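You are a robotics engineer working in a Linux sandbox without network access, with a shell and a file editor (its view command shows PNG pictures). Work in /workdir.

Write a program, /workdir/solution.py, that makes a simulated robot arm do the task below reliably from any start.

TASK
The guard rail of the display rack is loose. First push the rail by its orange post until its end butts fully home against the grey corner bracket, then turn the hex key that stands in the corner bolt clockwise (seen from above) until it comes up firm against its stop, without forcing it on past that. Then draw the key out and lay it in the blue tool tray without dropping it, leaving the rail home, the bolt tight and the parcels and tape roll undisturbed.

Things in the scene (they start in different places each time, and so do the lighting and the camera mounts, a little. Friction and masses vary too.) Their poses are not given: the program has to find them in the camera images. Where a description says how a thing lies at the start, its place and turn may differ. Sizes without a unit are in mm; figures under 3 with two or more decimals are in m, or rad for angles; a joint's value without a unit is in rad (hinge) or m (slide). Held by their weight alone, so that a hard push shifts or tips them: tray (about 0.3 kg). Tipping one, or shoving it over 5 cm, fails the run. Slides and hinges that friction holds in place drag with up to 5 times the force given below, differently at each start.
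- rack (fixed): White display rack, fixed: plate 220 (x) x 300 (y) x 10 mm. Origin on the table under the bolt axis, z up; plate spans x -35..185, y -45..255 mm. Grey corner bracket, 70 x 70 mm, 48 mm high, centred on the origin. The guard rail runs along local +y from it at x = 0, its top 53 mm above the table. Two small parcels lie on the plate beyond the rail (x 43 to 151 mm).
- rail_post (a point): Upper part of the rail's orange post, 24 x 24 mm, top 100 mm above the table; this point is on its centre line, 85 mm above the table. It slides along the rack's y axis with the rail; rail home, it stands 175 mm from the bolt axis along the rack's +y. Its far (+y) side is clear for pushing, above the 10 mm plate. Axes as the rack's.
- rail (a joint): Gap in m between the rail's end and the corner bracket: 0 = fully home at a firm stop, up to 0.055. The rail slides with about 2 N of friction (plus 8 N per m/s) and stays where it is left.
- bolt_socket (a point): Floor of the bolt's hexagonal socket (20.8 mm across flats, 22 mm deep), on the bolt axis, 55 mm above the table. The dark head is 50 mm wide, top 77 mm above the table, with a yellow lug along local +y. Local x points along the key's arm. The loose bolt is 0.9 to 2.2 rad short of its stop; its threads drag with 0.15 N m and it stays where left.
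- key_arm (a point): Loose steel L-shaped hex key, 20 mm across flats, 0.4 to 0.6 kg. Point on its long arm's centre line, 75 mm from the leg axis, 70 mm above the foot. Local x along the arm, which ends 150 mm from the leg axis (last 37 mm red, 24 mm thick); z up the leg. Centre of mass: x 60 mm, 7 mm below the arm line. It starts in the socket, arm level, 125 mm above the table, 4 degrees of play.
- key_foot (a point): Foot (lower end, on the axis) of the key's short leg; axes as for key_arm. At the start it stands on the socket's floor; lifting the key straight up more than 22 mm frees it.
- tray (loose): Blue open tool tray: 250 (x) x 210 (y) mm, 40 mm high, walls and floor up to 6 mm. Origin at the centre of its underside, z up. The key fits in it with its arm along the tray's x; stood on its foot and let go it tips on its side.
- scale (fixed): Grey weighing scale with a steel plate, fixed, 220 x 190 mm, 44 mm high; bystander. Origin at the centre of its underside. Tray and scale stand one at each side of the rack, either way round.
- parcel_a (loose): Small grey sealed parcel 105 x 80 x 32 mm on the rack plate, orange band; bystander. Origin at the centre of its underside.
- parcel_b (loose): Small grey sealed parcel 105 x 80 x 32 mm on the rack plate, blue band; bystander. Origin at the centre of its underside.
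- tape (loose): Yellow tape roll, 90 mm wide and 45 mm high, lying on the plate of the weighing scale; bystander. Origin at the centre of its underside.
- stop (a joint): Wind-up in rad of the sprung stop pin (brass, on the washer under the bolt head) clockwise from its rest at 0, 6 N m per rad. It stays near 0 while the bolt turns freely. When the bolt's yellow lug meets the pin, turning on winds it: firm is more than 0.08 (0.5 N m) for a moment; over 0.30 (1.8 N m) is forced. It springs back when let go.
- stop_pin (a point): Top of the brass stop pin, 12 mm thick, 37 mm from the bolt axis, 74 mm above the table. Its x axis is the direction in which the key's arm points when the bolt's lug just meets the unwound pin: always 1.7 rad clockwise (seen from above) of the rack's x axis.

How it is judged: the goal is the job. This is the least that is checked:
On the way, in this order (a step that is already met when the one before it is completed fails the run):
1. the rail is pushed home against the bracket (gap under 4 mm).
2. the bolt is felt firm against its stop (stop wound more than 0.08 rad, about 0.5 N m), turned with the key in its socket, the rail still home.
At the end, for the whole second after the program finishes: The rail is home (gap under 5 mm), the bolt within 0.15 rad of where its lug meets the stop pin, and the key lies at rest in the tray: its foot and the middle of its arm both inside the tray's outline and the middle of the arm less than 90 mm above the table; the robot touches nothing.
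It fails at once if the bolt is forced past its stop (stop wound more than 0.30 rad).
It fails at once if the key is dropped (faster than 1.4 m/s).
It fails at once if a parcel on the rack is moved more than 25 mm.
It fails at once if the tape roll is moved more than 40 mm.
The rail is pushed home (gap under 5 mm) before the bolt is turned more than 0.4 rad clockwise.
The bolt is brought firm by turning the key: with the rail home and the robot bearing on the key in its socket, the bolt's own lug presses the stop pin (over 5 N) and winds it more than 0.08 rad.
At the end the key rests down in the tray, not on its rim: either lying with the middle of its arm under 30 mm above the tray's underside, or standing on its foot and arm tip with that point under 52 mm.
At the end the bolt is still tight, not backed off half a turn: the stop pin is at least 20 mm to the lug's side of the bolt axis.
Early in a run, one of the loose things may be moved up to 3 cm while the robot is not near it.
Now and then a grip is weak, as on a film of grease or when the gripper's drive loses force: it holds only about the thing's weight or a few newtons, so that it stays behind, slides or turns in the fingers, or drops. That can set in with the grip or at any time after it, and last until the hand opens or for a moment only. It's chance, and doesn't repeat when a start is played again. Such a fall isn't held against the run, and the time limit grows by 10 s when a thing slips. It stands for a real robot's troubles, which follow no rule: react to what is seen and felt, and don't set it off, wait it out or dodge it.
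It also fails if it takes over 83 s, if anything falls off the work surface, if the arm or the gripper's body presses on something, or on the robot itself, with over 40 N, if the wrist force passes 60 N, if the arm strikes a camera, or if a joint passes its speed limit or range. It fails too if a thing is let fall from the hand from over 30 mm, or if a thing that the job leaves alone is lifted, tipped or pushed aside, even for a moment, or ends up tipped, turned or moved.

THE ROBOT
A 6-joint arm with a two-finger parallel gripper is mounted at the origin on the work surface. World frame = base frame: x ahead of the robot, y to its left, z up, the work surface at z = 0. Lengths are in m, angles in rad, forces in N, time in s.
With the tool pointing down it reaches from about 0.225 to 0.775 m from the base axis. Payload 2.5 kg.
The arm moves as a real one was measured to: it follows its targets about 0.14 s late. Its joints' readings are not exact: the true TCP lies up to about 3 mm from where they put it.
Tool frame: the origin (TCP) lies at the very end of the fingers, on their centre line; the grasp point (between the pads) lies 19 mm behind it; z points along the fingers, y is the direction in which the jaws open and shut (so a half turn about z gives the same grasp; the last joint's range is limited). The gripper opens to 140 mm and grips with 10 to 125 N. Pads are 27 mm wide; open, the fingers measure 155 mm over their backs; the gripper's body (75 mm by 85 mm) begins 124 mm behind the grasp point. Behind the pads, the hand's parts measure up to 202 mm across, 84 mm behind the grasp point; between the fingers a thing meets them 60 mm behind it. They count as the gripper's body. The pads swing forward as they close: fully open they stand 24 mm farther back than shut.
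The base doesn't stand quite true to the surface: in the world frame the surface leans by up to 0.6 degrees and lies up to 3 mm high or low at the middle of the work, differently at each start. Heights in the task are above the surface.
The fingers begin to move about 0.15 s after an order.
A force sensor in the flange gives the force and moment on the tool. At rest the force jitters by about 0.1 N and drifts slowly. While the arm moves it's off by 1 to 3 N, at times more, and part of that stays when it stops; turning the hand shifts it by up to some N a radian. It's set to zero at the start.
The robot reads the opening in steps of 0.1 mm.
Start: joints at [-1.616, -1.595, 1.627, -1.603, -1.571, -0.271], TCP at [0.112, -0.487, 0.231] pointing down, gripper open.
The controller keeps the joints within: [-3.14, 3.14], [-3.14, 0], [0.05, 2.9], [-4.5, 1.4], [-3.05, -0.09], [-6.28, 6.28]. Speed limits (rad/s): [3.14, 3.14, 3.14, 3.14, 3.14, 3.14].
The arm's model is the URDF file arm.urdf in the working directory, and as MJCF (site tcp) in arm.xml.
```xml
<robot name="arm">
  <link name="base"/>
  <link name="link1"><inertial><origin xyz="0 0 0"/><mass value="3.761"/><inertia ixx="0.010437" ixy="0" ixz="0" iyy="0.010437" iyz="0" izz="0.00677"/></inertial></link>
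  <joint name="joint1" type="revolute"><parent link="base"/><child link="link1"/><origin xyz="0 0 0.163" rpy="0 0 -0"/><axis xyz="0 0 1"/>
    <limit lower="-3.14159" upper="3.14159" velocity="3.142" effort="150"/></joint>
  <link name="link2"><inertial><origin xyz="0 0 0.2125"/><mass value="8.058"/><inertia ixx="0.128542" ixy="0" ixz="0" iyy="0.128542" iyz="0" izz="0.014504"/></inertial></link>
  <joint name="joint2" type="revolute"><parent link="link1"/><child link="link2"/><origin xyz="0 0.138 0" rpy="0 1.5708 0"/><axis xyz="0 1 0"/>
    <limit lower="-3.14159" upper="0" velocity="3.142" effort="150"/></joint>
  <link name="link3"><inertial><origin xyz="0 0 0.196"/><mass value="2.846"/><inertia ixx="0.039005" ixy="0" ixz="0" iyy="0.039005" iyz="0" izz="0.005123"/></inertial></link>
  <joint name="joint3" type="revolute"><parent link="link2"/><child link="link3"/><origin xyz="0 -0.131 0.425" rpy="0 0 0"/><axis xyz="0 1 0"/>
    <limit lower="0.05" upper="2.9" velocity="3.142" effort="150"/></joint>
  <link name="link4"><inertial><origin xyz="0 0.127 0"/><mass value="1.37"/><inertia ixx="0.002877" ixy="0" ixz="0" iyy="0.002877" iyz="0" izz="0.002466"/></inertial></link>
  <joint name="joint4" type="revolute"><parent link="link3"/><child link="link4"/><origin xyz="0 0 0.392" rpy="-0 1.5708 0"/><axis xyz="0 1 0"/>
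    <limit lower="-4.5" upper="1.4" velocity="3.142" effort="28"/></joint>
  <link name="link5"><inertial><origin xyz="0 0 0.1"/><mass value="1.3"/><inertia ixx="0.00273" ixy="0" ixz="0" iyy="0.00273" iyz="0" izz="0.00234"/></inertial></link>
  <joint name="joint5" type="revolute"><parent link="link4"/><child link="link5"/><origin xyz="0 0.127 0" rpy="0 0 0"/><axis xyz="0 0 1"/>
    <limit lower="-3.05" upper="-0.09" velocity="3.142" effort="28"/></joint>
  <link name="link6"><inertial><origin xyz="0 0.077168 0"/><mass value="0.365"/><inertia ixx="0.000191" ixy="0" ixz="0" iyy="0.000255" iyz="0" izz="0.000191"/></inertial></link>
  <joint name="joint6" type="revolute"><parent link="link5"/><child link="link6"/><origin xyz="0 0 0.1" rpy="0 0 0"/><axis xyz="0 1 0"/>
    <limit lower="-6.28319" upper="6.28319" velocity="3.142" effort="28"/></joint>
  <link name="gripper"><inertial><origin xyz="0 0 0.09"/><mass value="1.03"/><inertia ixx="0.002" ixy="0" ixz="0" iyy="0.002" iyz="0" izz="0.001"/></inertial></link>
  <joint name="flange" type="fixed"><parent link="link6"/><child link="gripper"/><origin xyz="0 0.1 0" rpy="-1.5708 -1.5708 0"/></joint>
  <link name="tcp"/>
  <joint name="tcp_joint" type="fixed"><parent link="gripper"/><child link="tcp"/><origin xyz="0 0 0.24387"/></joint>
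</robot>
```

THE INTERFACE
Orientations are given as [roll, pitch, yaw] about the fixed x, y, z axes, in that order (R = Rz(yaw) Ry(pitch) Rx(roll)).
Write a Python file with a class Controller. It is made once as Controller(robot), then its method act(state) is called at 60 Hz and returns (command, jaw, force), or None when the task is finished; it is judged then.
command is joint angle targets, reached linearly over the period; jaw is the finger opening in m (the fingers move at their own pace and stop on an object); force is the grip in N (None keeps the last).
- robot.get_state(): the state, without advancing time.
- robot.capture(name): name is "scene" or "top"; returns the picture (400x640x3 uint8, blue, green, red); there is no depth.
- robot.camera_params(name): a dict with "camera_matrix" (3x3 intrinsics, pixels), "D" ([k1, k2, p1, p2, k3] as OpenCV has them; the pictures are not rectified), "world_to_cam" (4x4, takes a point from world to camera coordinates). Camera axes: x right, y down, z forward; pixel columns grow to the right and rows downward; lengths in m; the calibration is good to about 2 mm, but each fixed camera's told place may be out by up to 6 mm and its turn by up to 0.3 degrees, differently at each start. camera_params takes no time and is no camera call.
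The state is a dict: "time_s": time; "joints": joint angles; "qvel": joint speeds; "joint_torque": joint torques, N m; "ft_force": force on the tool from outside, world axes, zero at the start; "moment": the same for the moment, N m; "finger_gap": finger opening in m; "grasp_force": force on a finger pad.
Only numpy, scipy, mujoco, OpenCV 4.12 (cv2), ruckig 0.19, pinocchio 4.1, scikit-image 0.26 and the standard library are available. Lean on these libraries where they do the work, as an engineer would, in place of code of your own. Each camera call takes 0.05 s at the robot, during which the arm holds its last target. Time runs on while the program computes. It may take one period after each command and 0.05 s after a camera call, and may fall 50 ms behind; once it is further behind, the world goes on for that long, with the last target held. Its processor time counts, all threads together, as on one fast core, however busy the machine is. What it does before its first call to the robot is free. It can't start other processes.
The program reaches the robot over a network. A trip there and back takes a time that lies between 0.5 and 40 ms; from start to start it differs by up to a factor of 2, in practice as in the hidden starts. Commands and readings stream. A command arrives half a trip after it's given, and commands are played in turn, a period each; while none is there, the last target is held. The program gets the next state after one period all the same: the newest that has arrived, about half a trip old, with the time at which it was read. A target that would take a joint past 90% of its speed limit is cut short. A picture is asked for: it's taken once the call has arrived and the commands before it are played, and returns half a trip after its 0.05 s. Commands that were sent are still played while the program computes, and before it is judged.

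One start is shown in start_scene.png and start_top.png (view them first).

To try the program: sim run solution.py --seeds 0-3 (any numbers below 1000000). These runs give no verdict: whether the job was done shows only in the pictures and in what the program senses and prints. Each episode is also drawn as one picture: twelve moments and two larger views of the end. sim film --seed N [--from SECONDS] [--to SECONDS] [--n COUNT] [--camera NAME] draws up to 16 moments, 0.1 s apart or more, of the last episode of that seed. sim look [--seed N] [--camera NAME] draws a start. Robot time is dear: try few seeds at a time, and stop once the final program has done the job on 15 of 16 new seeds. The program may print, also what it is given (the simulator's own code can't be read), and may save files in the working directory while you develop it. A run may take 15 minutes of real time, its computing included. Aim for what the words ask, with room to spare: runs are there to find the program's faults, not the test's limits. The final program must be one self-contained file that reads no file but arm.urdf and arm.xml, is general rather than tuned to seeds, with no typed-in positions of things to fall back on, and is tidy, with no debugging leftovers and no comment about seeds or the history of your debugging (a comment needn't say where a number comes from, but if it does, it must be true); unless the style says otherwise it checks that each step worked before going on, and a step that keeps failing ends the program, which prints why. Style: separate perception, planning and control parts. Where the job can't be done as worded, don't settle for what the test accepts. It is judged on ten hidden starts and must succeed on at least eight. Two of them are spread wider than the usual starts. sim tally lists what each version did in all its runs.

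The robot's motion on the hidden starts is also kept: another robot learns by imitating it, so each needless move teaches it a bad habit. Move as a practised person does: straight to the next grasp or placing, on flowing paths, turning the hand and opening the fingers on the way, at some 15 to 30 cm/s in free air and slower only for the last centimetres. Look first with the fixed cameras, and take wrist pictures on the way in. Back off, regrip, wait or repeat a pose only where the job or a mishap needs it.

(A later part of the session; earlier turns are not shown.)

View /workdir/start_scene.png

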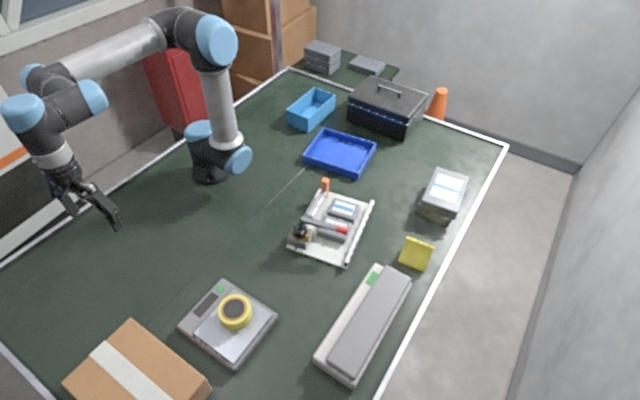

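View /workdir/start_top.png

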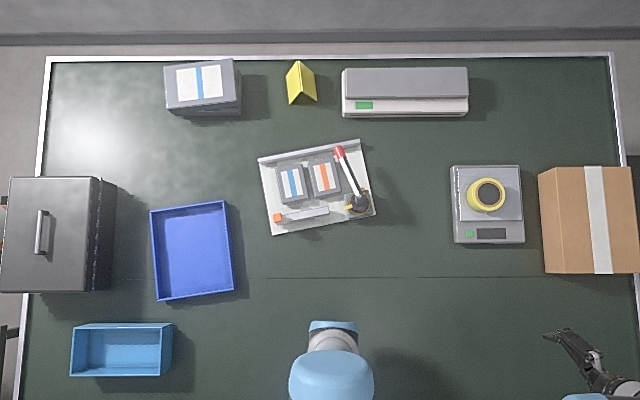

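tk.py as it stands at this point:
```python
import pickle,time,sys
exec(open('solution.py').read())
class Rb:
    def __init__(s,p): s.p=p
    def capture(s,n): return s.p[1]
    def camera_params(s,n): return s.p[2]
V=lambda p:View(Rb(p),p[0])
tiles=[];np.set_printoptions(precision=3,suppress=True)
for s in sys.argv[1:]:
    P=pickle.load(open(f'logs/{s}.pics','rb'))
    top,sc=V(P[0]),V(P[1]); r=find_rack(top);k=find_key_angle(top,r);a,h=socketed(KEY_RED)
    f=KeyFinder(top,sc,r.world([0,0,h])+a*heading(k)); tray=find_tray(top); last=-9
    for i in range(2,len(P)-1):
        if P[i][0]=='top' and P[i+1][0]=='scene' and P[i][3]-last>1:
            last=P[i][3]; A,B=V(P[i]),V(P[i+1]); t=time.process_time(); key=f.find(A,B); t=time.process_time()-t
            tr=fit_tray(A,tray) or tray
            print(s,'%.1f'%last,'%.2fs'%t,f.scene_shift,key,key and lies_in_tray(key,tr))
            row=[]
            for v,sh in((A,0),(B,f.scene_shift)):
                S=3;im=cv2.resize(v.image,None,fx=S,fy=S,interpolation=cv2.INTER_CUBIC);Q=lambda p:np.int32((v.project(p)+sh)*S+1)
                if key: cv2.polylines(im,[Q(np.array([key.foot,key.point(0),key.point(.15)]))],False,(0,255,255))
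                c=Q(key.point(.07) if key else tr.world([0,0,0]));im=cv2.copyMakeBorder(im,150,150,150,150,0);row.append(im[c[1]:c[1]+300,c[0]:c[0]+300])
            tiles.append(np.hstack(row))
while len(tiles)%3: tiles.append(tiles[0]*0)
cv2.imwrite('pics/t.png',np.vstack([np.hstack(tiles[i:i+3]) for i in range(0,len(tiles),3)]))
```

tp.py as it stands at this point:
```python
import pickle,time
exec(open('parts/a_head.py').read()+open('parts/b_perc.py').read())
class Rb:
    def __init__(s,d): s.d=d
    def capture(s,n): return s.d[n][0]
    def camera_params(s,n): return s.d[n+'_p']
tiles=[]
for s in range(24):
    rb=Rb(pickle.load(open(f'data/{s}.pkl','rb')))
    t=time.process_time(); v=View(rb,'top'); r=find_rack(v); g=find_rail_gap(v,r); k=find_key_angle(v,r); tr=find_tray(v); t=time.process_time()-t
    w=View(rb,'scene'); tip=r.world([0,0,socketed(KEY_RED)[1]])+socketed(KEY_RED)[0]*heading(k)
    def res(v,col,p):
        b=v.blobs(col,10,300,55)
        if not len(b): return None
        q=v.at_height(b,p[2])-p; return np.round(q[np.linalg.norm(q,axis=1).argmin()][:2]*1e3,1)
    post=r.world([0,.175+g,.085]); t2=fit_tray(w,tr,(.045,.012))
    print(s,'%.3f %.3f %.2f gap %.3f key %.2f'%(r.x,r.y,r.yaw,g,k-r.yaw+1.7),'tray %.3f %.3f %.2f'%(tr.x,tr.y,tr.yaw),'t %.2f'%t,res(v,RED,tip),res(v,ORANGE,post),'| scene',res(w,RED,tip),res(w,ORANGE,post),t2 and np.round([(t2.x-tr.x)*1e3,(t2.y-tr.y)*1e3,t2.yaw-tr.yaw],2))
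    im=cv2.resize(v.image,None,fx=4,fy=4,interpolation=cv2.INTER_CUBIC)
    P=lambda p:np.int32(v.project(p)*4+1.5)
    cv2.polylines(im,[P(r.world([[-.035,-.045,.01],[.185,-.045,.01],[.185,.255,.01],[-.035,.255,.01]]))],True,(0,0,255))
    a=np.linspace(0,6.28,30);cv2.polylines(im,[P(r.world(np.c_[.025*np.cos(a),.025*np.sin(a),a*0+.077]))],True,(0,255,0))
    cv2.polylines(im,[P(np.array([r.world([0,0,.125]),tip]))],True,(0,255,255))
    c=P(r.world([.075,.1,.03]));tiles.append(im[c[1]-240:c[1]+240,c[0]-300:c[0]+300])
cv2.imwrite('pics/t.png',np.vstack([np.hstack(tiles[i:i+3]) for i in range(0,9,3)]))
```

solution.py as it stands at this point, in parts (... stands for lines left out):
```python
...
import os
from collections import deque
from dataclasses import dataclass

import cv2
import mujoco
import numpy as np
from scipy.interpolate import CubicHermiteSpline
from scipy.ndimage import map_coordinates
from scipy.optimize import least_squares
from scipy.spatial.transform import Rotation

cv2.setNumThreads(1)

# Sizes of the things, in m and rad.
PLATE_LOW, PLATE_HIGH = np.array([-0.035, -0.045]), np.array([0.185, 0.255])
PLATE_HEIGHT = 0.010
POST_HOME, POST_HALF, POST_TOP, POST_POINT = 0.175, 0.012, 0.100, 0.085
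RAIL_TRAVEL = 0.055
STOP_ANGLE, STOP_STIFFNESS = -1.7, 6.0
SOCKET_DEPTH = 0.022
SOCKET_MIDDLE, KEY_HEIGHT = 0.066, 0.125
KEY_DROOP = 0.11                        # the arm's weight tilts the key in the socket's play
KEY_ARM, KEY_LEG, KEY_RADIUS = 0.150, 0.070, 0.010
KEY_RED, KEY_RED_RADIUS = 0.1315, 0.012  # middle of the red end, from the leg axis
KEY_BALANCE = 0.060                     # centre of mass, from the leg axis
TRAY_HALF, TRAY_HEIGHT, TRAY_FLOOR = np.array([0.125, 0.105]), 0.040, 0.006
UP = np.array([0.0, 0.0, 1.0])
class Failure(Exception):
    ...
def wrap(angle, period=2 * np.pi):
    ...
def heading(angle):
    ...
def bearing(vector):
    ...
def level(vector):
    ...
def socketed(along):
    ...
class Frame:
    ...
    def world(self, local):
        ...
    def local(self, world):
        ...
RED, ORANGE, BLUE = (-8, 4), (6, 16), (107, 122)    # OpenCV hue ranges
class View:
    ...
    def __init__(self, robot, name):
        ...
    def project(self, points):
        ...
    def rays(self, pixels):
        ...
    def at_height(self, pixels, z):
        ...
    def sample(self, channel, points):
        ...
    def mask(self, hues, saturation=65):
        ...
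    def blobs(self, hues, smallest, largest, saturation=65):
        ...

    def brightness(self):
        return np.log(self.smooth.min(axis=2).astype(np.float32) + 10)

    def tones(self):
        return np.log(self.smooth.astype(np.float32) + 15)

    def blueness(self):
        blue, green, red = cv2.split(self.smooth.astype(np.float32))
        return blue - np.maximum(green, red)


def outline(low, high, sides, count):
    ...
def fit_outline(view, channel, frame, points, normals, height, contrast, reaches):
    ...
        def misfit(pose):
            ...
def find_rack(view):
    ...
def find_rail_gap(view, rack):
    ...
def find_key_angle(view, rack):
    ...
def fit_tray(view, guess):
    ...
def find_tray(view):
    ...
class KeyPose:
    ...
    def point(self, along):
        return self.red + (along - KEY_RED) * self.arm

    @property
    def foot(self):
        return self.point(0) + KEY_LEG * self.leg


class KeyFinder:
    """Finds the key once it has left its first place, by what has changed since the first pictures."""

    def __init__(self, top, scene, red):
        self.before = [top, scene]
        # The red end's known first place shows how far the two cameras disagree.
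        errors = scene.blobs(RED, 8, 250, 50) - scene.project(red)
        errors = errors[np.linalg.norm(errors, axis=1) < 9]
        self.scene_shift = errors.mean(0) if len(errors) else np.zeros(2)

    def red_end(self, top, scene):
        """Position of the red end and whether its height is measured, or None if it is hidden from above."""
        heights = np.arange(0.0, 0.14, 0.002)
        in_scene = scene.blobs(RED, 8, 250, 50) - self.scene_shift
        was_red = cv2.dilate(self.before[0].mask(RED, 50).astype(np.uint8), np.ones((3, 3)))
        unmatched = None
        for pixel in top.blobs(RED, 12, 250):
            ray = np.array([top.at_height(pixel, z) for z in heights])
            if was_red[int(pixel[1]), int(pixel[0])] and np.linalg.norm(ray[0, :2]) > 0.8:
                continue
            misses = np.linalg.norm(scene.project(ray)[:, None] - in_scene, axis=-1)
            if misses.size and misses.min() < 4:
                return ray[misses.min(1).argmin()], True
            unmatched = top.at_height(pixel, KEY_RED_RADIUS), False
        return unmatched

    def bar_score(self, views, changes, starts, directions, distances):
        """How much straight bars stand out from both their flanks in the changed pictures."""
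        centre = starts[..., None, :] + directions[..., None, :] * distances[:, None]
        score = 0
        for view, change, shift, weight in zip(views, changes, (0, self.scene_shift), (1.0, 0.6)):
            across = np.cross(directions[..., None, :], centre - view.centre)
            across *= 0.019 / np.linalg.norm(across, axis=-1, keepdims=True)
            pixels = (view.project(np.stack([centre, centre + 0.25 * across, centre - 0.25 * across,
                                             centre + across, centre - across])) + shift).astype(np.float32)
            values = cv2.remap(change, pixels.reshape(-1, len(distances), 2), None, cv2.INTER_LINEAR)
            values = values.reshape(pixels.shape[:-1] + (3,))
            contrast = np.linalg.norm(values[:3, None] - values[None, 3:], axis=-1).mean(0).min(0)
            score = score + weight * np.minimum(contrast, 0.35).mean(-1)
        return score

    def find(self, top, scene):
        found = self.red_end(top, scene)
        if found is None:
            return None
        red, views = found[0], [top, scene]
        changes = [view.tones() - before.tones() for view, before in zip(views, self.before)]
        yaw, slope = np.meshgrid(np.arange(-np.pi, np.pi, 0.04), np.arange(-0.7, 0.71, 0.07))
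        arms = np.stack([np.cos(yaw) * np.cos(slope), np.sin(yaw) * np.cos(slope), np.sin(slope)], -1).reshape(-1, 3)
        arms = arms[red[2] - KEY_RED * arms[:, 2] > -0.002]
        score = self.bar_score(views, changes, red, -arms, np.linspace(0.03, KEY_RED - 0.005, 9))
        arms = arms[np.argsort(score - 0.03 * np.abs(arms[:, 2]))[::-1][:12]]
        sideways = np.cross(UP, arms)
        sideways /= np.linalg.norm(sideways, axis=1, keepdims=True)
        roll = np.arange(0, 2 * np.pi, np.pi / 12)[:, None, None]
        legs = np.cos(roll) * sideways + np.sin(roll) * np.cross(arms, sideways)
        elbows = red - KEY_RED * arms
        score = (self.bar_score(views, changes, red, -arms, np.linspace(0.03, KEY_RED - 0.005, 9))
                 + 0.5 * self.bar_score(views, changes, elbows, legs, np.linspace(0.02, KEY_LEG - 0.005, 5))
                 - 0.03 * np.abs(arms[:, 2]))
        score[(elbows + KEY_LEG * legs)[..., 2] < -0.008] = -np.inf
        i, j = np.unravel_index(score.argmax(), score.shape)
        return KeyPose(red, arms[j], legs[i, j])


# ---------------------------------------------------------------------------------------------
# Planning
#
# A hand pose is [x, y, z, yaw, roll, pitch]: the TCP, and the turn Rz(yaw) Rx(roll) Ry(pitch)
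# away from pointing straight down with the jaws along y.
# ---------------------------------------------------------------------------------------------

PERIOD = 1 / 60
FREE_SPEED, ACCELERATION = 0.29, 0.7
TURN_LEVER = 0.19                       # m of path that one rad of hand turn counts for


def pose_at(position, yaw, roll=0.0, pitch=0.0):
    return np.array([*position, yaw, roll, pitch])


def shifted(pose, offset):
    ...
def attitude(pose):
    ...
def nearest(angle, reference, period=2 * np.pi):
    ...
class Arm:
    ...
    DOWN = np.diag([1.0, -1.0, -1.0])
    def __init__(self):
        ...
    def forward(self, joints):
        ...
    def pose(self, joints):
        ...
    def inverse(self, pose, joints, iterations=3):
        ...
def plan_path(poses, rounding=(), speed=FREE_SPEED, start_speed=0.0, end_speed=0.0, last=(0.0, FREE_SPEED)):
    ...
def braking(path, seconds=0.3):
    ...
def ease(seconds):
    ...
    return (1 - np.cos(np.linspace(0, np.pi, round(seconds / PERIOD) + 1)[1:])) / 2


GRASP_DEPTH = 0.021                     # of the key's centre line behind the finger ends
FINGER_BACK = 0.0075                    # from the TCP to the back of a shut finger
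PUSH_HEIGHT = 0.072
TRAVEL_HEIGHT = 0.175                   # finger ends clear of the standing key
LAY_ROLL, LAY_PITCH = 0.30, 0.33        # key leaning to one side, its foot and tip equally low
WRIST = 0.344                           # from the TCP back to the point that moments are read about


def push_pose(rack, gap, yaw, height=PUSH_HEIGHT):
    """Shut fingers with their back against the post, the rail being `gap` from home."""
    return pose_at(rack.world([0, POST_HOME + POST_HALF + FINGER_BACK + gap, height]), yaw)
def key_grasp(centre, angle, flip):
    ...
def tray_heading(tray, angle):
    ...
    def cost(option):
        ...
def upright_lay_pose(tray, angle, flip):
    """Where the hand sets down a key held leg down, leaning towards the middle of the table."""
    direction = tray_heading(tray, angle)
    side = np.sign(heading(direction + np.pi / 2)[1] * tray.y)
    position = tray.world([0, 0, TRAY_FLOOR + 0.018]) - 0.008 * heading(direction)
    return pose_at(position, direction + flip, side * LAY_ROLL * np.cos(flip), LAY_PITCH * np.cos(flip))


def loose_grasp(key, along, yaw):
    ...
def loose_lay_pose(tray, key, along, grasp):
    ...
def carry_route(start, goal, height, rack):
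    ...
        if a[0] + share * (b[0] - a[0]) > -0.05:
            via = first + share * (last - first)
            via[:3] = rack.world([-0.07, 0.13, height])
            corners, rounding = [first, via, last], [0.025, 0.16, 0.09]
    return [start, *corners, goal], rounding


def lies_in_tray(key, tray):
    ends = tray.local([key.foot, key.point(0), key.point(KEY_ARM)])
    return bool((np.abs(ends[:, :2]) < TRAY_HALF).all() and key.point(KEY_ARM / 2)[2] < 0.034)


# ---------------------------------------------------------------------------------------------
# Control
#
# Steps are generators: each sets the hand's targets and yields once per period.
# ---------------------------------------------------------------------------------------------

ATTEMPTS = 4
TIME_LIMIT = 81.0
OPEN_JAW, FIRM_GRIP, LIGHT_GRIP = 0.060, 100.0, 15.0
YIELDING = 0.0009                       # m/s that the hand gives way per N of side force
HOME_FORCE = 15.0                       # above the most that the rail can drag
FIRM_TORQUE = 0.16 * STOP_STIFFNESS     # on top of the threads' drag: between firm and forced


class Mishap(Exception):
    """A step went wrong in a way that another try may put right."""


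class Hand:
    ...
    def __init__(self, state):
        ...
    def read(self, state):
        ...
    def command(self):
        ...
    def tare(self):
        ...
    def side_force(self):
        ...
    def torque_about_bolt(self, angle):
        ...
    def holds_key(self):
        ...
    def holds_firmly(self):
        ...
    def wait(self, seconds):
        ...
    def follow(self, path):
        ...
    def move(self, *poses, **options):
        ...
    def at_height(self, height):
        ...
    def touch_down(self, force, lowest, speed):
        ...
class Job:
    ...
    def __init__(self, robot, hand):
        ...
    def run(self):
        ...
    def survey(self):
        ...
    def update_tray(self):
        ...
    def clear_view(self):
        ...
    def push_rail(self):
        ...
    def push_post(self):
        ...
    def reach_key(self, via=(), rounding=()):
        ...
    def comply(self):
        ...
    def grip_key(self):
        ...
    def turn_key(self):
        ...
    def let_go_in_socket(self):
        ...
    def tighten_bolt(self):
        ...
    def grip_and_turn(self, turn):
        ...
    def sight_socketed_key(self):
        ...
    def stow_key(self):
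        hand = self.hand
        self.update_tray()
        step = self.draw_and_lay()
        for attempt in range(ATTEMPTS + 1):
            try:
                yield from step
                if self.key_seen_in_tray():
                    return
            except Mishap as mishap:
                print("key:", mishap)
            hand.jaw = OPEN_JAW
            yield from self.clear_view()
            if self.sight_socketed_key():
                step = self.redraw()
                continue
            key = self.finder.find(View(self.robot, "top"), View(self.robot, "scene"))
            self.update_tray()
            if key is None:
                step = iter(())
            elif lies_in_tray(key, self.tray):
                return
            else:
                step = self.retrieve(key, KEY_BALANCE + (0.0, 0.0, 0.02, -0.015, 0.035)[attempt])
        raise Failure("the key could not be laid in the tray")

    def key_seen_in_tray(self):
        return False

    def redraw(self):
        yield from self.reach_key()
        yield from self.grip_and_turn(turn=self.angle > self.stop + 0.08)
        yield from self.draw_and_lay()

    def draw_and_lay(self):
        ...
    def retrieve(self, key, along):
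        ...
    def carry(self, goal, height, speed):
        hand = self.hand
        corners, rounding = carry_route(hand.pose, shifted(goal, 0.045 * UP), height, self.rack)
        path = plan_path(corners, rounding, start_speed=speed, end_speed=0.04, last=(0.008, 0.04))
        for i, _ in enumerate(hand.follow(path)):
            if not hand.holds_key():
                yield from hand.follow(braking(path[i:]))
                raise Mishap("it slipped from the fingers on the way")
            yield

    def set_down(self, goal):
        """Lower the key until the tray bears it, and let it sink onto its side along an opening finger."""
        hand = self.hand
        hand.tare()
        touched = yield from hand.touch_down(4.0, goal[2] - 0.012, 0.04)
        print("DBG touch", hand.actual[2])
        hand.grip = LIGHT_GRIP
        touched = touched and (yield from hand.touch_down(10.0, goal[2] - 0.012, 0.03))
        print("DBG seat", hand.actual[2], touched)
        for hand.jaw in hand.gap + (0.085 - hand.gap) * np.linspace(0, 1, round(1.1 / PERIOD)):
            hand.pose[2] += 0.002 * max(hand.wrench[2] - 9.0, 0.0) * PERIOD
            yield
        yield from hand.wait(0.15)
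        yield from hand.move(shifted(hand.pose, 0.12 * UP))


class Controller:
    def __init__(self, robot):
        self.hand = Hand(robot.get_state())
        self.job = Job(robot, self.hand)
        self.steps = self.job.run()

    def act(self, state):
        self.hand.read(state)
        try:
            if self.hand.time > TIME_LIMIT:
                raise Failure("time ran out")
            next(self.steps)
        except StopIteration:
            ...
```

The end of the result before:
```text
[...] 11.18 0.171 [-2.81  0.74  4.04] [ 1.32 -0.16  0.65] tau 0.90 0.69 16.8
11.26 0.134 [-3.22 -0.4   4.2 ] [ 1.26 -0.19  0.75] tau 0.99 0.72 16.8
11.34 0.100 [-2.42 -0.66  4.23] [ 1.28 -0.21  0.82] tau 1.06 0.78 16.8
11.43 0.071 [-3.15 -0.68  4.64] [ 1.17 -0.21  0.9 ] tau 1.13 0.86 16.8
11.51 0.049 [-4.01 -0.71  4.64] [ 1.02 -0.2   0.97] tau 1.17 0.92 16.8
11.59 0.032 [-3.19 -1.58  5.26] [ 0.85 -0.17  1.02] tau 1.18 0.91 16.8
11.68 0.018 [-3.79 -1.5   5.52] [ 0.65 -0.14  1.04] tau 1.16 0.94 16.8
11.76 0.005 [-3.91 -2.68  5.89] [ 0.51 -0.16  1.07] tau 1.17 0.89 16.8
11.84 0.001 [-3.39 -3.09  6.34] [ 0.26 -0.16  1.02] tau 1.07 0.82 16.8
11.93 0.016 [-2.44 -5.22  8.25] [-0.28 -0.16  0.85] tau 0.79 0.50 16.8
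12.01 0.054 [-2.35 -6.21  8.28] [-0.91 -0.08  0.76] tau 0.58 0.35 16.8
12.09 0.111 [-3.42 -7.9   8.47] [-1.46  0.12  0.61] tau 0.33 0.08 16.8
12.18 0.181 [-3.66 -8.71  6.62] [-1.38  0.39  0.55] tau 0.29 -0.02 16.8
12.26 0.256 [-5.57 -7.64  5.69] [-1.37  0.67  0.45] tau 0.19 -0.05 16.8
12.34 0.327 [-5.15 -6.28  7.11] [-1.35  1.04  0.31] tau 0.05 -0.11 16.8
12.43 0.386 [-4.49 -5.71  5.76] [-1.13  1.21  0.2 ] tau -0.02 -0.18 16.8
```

```bash
cd /workdir; python - <<'E'
p='parts/b_perc.py';t=open(p).read()
t=t.replace('''    def blueness(self):''','''    def red_spots(self):
        """Centres, in pixels, of small red things, even where a blue or grey surround bleeds into them."""
        blue, green, red = cv2.split(self.smooth.astype(np.float32))
        redness = (red - green - 1.5 * np.maximum(green - blue, 0) - 0.3 * np.maximum(blue - red, 0)) / (red + 25)
        count, labels, stats, _ = cv2.connectedComponentsWithStats((redness > 0.13).astype(np.uint8))
        spots = []
        for label in range(1, count):
            left, top, width, height, area = stats[label]
            if 10 <= area <= 300:
                box = np.s_[top:top + height, left:left + width]
                weight = redness[box] * (labels[box] == label)
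                if weight.max() > 0.19:
                    spots.append(np.add(center_of_mass(weight)[::-1], (left, top)))
        return np.reshape(spots, (-1, 2))

    def blueness(self):''')
a=t.index('class KeyFinder')
t=t[:a]+'''class KeyFinder:
    """Finds the key once it has left its first place, by what has changed since the first pictures."""

    ALONG_ARM = np.linspace(0.03, KEY_RED - 0.003, 9)
    ALONG_LEG = np.linspace(0.022, KEY_LEG - 0.005, 5)

    def __init__(self, top, scene, red):
        self.before = [top, scene]
        # The red end's known first place shows how far the two cameras disagree.
        errors = scene.red_spots() - scene.project(red)
        errors = errors[np.linalg.norm(errors, axis=1) < 9]
        self.scene_shift = errors.mean(0) if len(errors) else np.zeros(2)
        spots = top.red_spots()
        self.other_reds = spots[np.linalg.norm(spots - top.project(red), axis=1) > 12]

    def red_in_scene(self, scene, near, height):
        """Whether the scene camera sees the red end within 5 cm of a place, at the given height."""
        spots = scene.red_spots() - self.scene_shift
        return any(np.linalg.norm(level(scene.at_height(spot, height) - near)) < 0.05 for spot in spots)

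    def red_end(self, top, scene):
        """Position of the red end and whether its height is measured, or None if it is hidden from above."""
        heights = np.arange(0.008, 0.14, 0.002)[:, None]
        in_scene = scene.red_spots() - self.scene_shift
        unmatched = None
        for pixel in top.red_spots():
            ray = top.at_height(np.tile(pixel, (len(heights), 1)), heights)
            if np.linalg.norm(ray[0, :2]) > 0.9 or (np.linalg.norm(self.other_reds - pixel, axis=1) < 4).any():
                continue
            misses = np.linalg.norm(scene.project(ray)[:, None] - in_scene, axis=-1)
            if misses.size and misses.min() < 4:
                return ray[misses.min(1).argmin()], True
            unmatched = top.at_height(pixel, KEY_RED_RADIUS), False
        return unmatched

    def bar_score(self, views, changes, starts, directions, distances):
        """How much straight bars stand out from both their flanks in the changed pictures."""
        centre = starts[..., None, :] + directions[..., None, :] * distances[:, None]
        score = 0
        for view, change, shift, weight in zip(views, changes, (0, self.scene_shift), (1.0, 0.7)):
            across = np.cross(directions[..., None, :], centre - view.centre)
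            across /= np.linalg.norm(across, axis=-1, keepdims=True)
            lines = np.stack([centre + offset * across for offset in (-0.005, 0.0, 0.005, -0.017, 0.017)])
            pixels = (view.project(lines) + shift).astype(np.float32)
            values = cv2.remap(change, pixels.reshape(-1, len(distances), 2), None, cv2.INTER_LINEAR)
            values = values.reshape(pixels.shape[:-1] + (3,))
            contrast = np.linalg.norm(values[:3, None] - values[None, 3:], axis=-1).mean(0).min(0)
            score = score + weight * np.tanh(contrast / 0.5).mean(-1)
        return score

    def find(self, top, scene):
        """The best fitting pose of the key, searched for outward from its red end; None if not seen."""
        found = self.red_end(top, scene)
        if found is None:
            return None
        red, views = found[0], [top, scene]
        changes = [view.tones() - before.tones() for view, before in zip(views, self.before)]
        yaw, slope = np.meshgrid(np.arange(-np.pi, np.pi, 0.03), np.linspace(-0.72, 0.72, 19))
        arms = np.stack([np.cos(yaw) * np.cos(slope), np.sin(yaw) * np.cos(slope), np.sin(slope)], -1).reshape(-1, 3)
        arms = arms[red[2] - KEY_RED * arms[:, 2] > 0]
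        score = self.bar_score(views, changes, red, -arms, self.ALONG_ARM) - 0.1 * np.abs(arms[:, 2])
        best = np.argsort(score)[-15:]
        arms, elbows = arms[best], red - KEY_RED * arms[best]
        sideways = np.cross(UP, arms)
        sideways /= np.linalg.norm(sideways, axis=1, keepdims=True)
        roll = np.arange(0, 2 * np.pi, np.pi / 16)[:, None, None]
        legs = np.cos(roll) * sideways + np.sin(roll) * np.cross(arms, sideways)
        score = (score[best] + 0.6 * self.bar_score(views, changes, elbows, legs, self.ALONG_LEG)
                 - 0.3 * np.maximum(legs[..., 2], 0))
        score[(elbows + KEY_LEG * legs)[..., 2] < -0.008] = -np.inf
        i, j = np.unravel_index(score.argmax(), score.shape)
        return KeyPose(red, arms[j], legs[i, j])


'''
open(p,'w').write(t)
p='parts/a_head.py';t=open(p).read()
t=t.replace("import map_coordinates","import center_of_mass, map_coordinates");open(p,'w').write(t)
p='parts/c_plan.py';t=open(p).read()
t=t.replace("LAY_ROLL, LAY_PITCH = 0.30, 0.33        # key leaning to one side, its foot and tip equally low","LAY_ROLL, LAY_PITCH = 0.52, 0.24        # key leaning well past its balance, foot and tip equally low")
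t=t.replace("TRAY_FLOOR + 0.018]) - 0.008 * heading(direction)","TRAY_FLOOR + 0.026]) - 0.008 * heading(direction)")
t=t.replace('''    return bool((np.abs(ends[:, :2]) < TRAY_HALF).all() and key.point(KEY_ARM / 2)[2] < 0.034)''',
'''    return bool((np.abs(ends[:, :2]) < TRAY_HALF - 0.003).all() and (ends[[0, 2], 2] < TRAY_HEIGHT).all())''')
t=t.replace('''def lies_in_tray(key, tray):
''','''def rests_in_tray(key, tray):
    """Whether the whole key is within the walls, with its foot and tip down below the rim."""
''')
open(p,'w').write(t)
p='parts/d_ctrl.py';t=open(p).read()
t=t.replace("lies_in_tray","rests_in_tray").replace("0.16 * STOP_STIFFNESS ","0.13 * STOP_STIFFNESS ")
t=t.replace('''                yield from step
                if self.key_seen_in_tray():
                    return
''','''                return (yield from step)
''').replace('''    def key_seen_in_tray(self):
        return False

''','')
t=t.replace('''            if key is None:
                step = iter(())
            elif''','''            if key is None:
                raise Failure("lost")
            elif''')
a=t.index('    def set_down');b=t.index('class Controller')
t=t[:a]+'''    def set_down(self, goal):
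        """Lower the key until the tray bears it, and let it sink onto its side along an opening finger."""
        hand = self.hand
        hand.grip = SEATING_GRIP
        yield from hand.touch_down(None, hand.pose[2] - 0.006, 0.04) if False else iter(())
        hand.tare()
        touched = yield from hand.touch_down(10.0, max(goal[2] - 0.022, 0.004), 0.035)
        height = hand.actual[2]
        print("DBG touch", height, touched)
        for hand.jaw in hand.gap + (0.075 - hand.gap) * np.linspace(0, 1, round(1.0 / PERIOD)):
            sink = 0.012 if hand.jaw > 0.03 else 0.0
            hand.pose[2] += (0.003 * max(hand.wrench[2] - 9.0, 0.0) - sink) * PERIOD
            yield
        yield from hand.wait(0.15)
        away = shifted(hand.pose, 0.13 * UP)
        away[4:] = 0.0
        yield from hand.move(away)
        View(self.robot, "top")
        seen = self.finder.red_in_scene(View(self.robot, "scene"), goal[:3] + 0.07 * heading(goal[3] - self.flip), 0.018)
        if not (touched and height < goal[2] + 0.018 and seen):
            raise Mishap("it is not clear that it lies in the tray")


'''+t[b:]
t=t.replace('''        yield from hand.touch_down(None, hand.pose[2] - 0.006, 0.04) if False else iter(())\n''','')
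t=t.replace("OPEN_JAW, FIRM_GRIP, LIGHT_GRIP = 0.060, 100.0, 15.0","OPEN_JAW = 0.060\nFIRM_GRIP, LIGHT_GRIP = 100.0, 15.0\nSEATING_GRIP = 20.0                     # lets the key swivel until foot and tip both touch")
t=t.replace("shifted(goal, 0.045 * UP)","shifted(goal, 0.028 * UP)")
open(p,'w').write(t)
E
cat parts/[abcd]_*.py > solution.py; sed -i 's/lies_in_tray/rests_in_tray/' tk.py; python tk.py s2 s3 s4
```

View /workdir/pics/t.png

```text
s2 20.7 0.09s [-1.539  0.256] KeyPose(red=array([0.462, 0.387, 0.036]), arm=array([-0.913,  0.122, -0.389]), leg=array([ 0.386, -0.052, -0.921])) True
s2 33.9 0.06s [-1.539  0.256] KeyPose(red=array([0.473, 0.385, 0.038]), arm=array([-0.921, -0.028, -0.389]), leg=array([ 0.371, -0.372, -0.851])) True
s2 46.1 0.06s [-1.539  0.256] KeyPose(red=array([0.475, 0.386, 0.038]), arm=array([-0.91 , -0.406, -0.08 ]), leg=array([-0.299,  0.777, -0.554])) False
s2 59.1 0.06s [-1.539  0.256] KeyPose(red=array([0.454, 0.371, 0.038]), arm=array([-0.947,  0.069, -0.315]), leg=array([ 0.314, -0.023, -0.949])) True
s2 71.7 0.06s [-1.539  0.256] KeyPose(red=array([0.454, 0.378, 0.038]), arm=array([-0.947,  0.069, -0.315]), leg=array([ 0.314, -0.023, -0.949])) True
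s3 21.1 0.05s [-0.518  2.38 ] KeyPose(red=array([0.372, 0.424, 0.036]), arm=array([-0.945, -0.085, -0.315]), leg=array([ 0.29 ,  0.222, -0.931])) True
s3 29.1 0.05s [-0.518  2.38 ] KeyPose(red=array([0.372, 0.399, 0.03 ]), arm=array([-0.883,  0.441, -0.159]), leg=array([ 0.367,  0.438, -0.821])) True
s3 42.1 0.05s [-0.518  2.38 ] KeyPose(red=array([0.379, 0.438, 0.032]), arm=array([-0.971, -0.177,  0.159]), leg=array([-0.145,  0.971,  0.193])) True
s4 21.7 0.06s [1.109 0.806] KeyPose(red=array([0.454, 0.421, 0.046]), arm=array([-0.947,  0.069, -0.315]), leg=array([ 0.314, -0.023, -0.949])) False
s4 35.6 0.05s [1.109 0.806] KeyPose(red=array([0.462, 0.414, 0.044]), arm=array([-0.949,  0.013, -0.315]), leg=array([ 0.315, -0.004, -0.949])) True
s4 43.8 0.05s [1.109 0.806] KeyPose(red=array([0.462, 0.413, 0.046]), arm=array([-0.948,  0.041, -0.315]), leg=array([ 0.314, -0.014, -0.949])) False
s4 57.2 0.05s [1.109 0.806] KeyPose(red=array([0.461, 0.414, 0.044]), arm=array([-0.949, -0.   , -0.315]), leg=array([ 0.315,  0.   , -0.949])) True
s4 69.8 0.05s [1.109 0.806] KeyPose(red=array([0.463, 0.405, 0.044]), arm=array([-0.949, -0.   , -0.315]), leg=array([ 0.315,  0.   , -0.949])) True
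```

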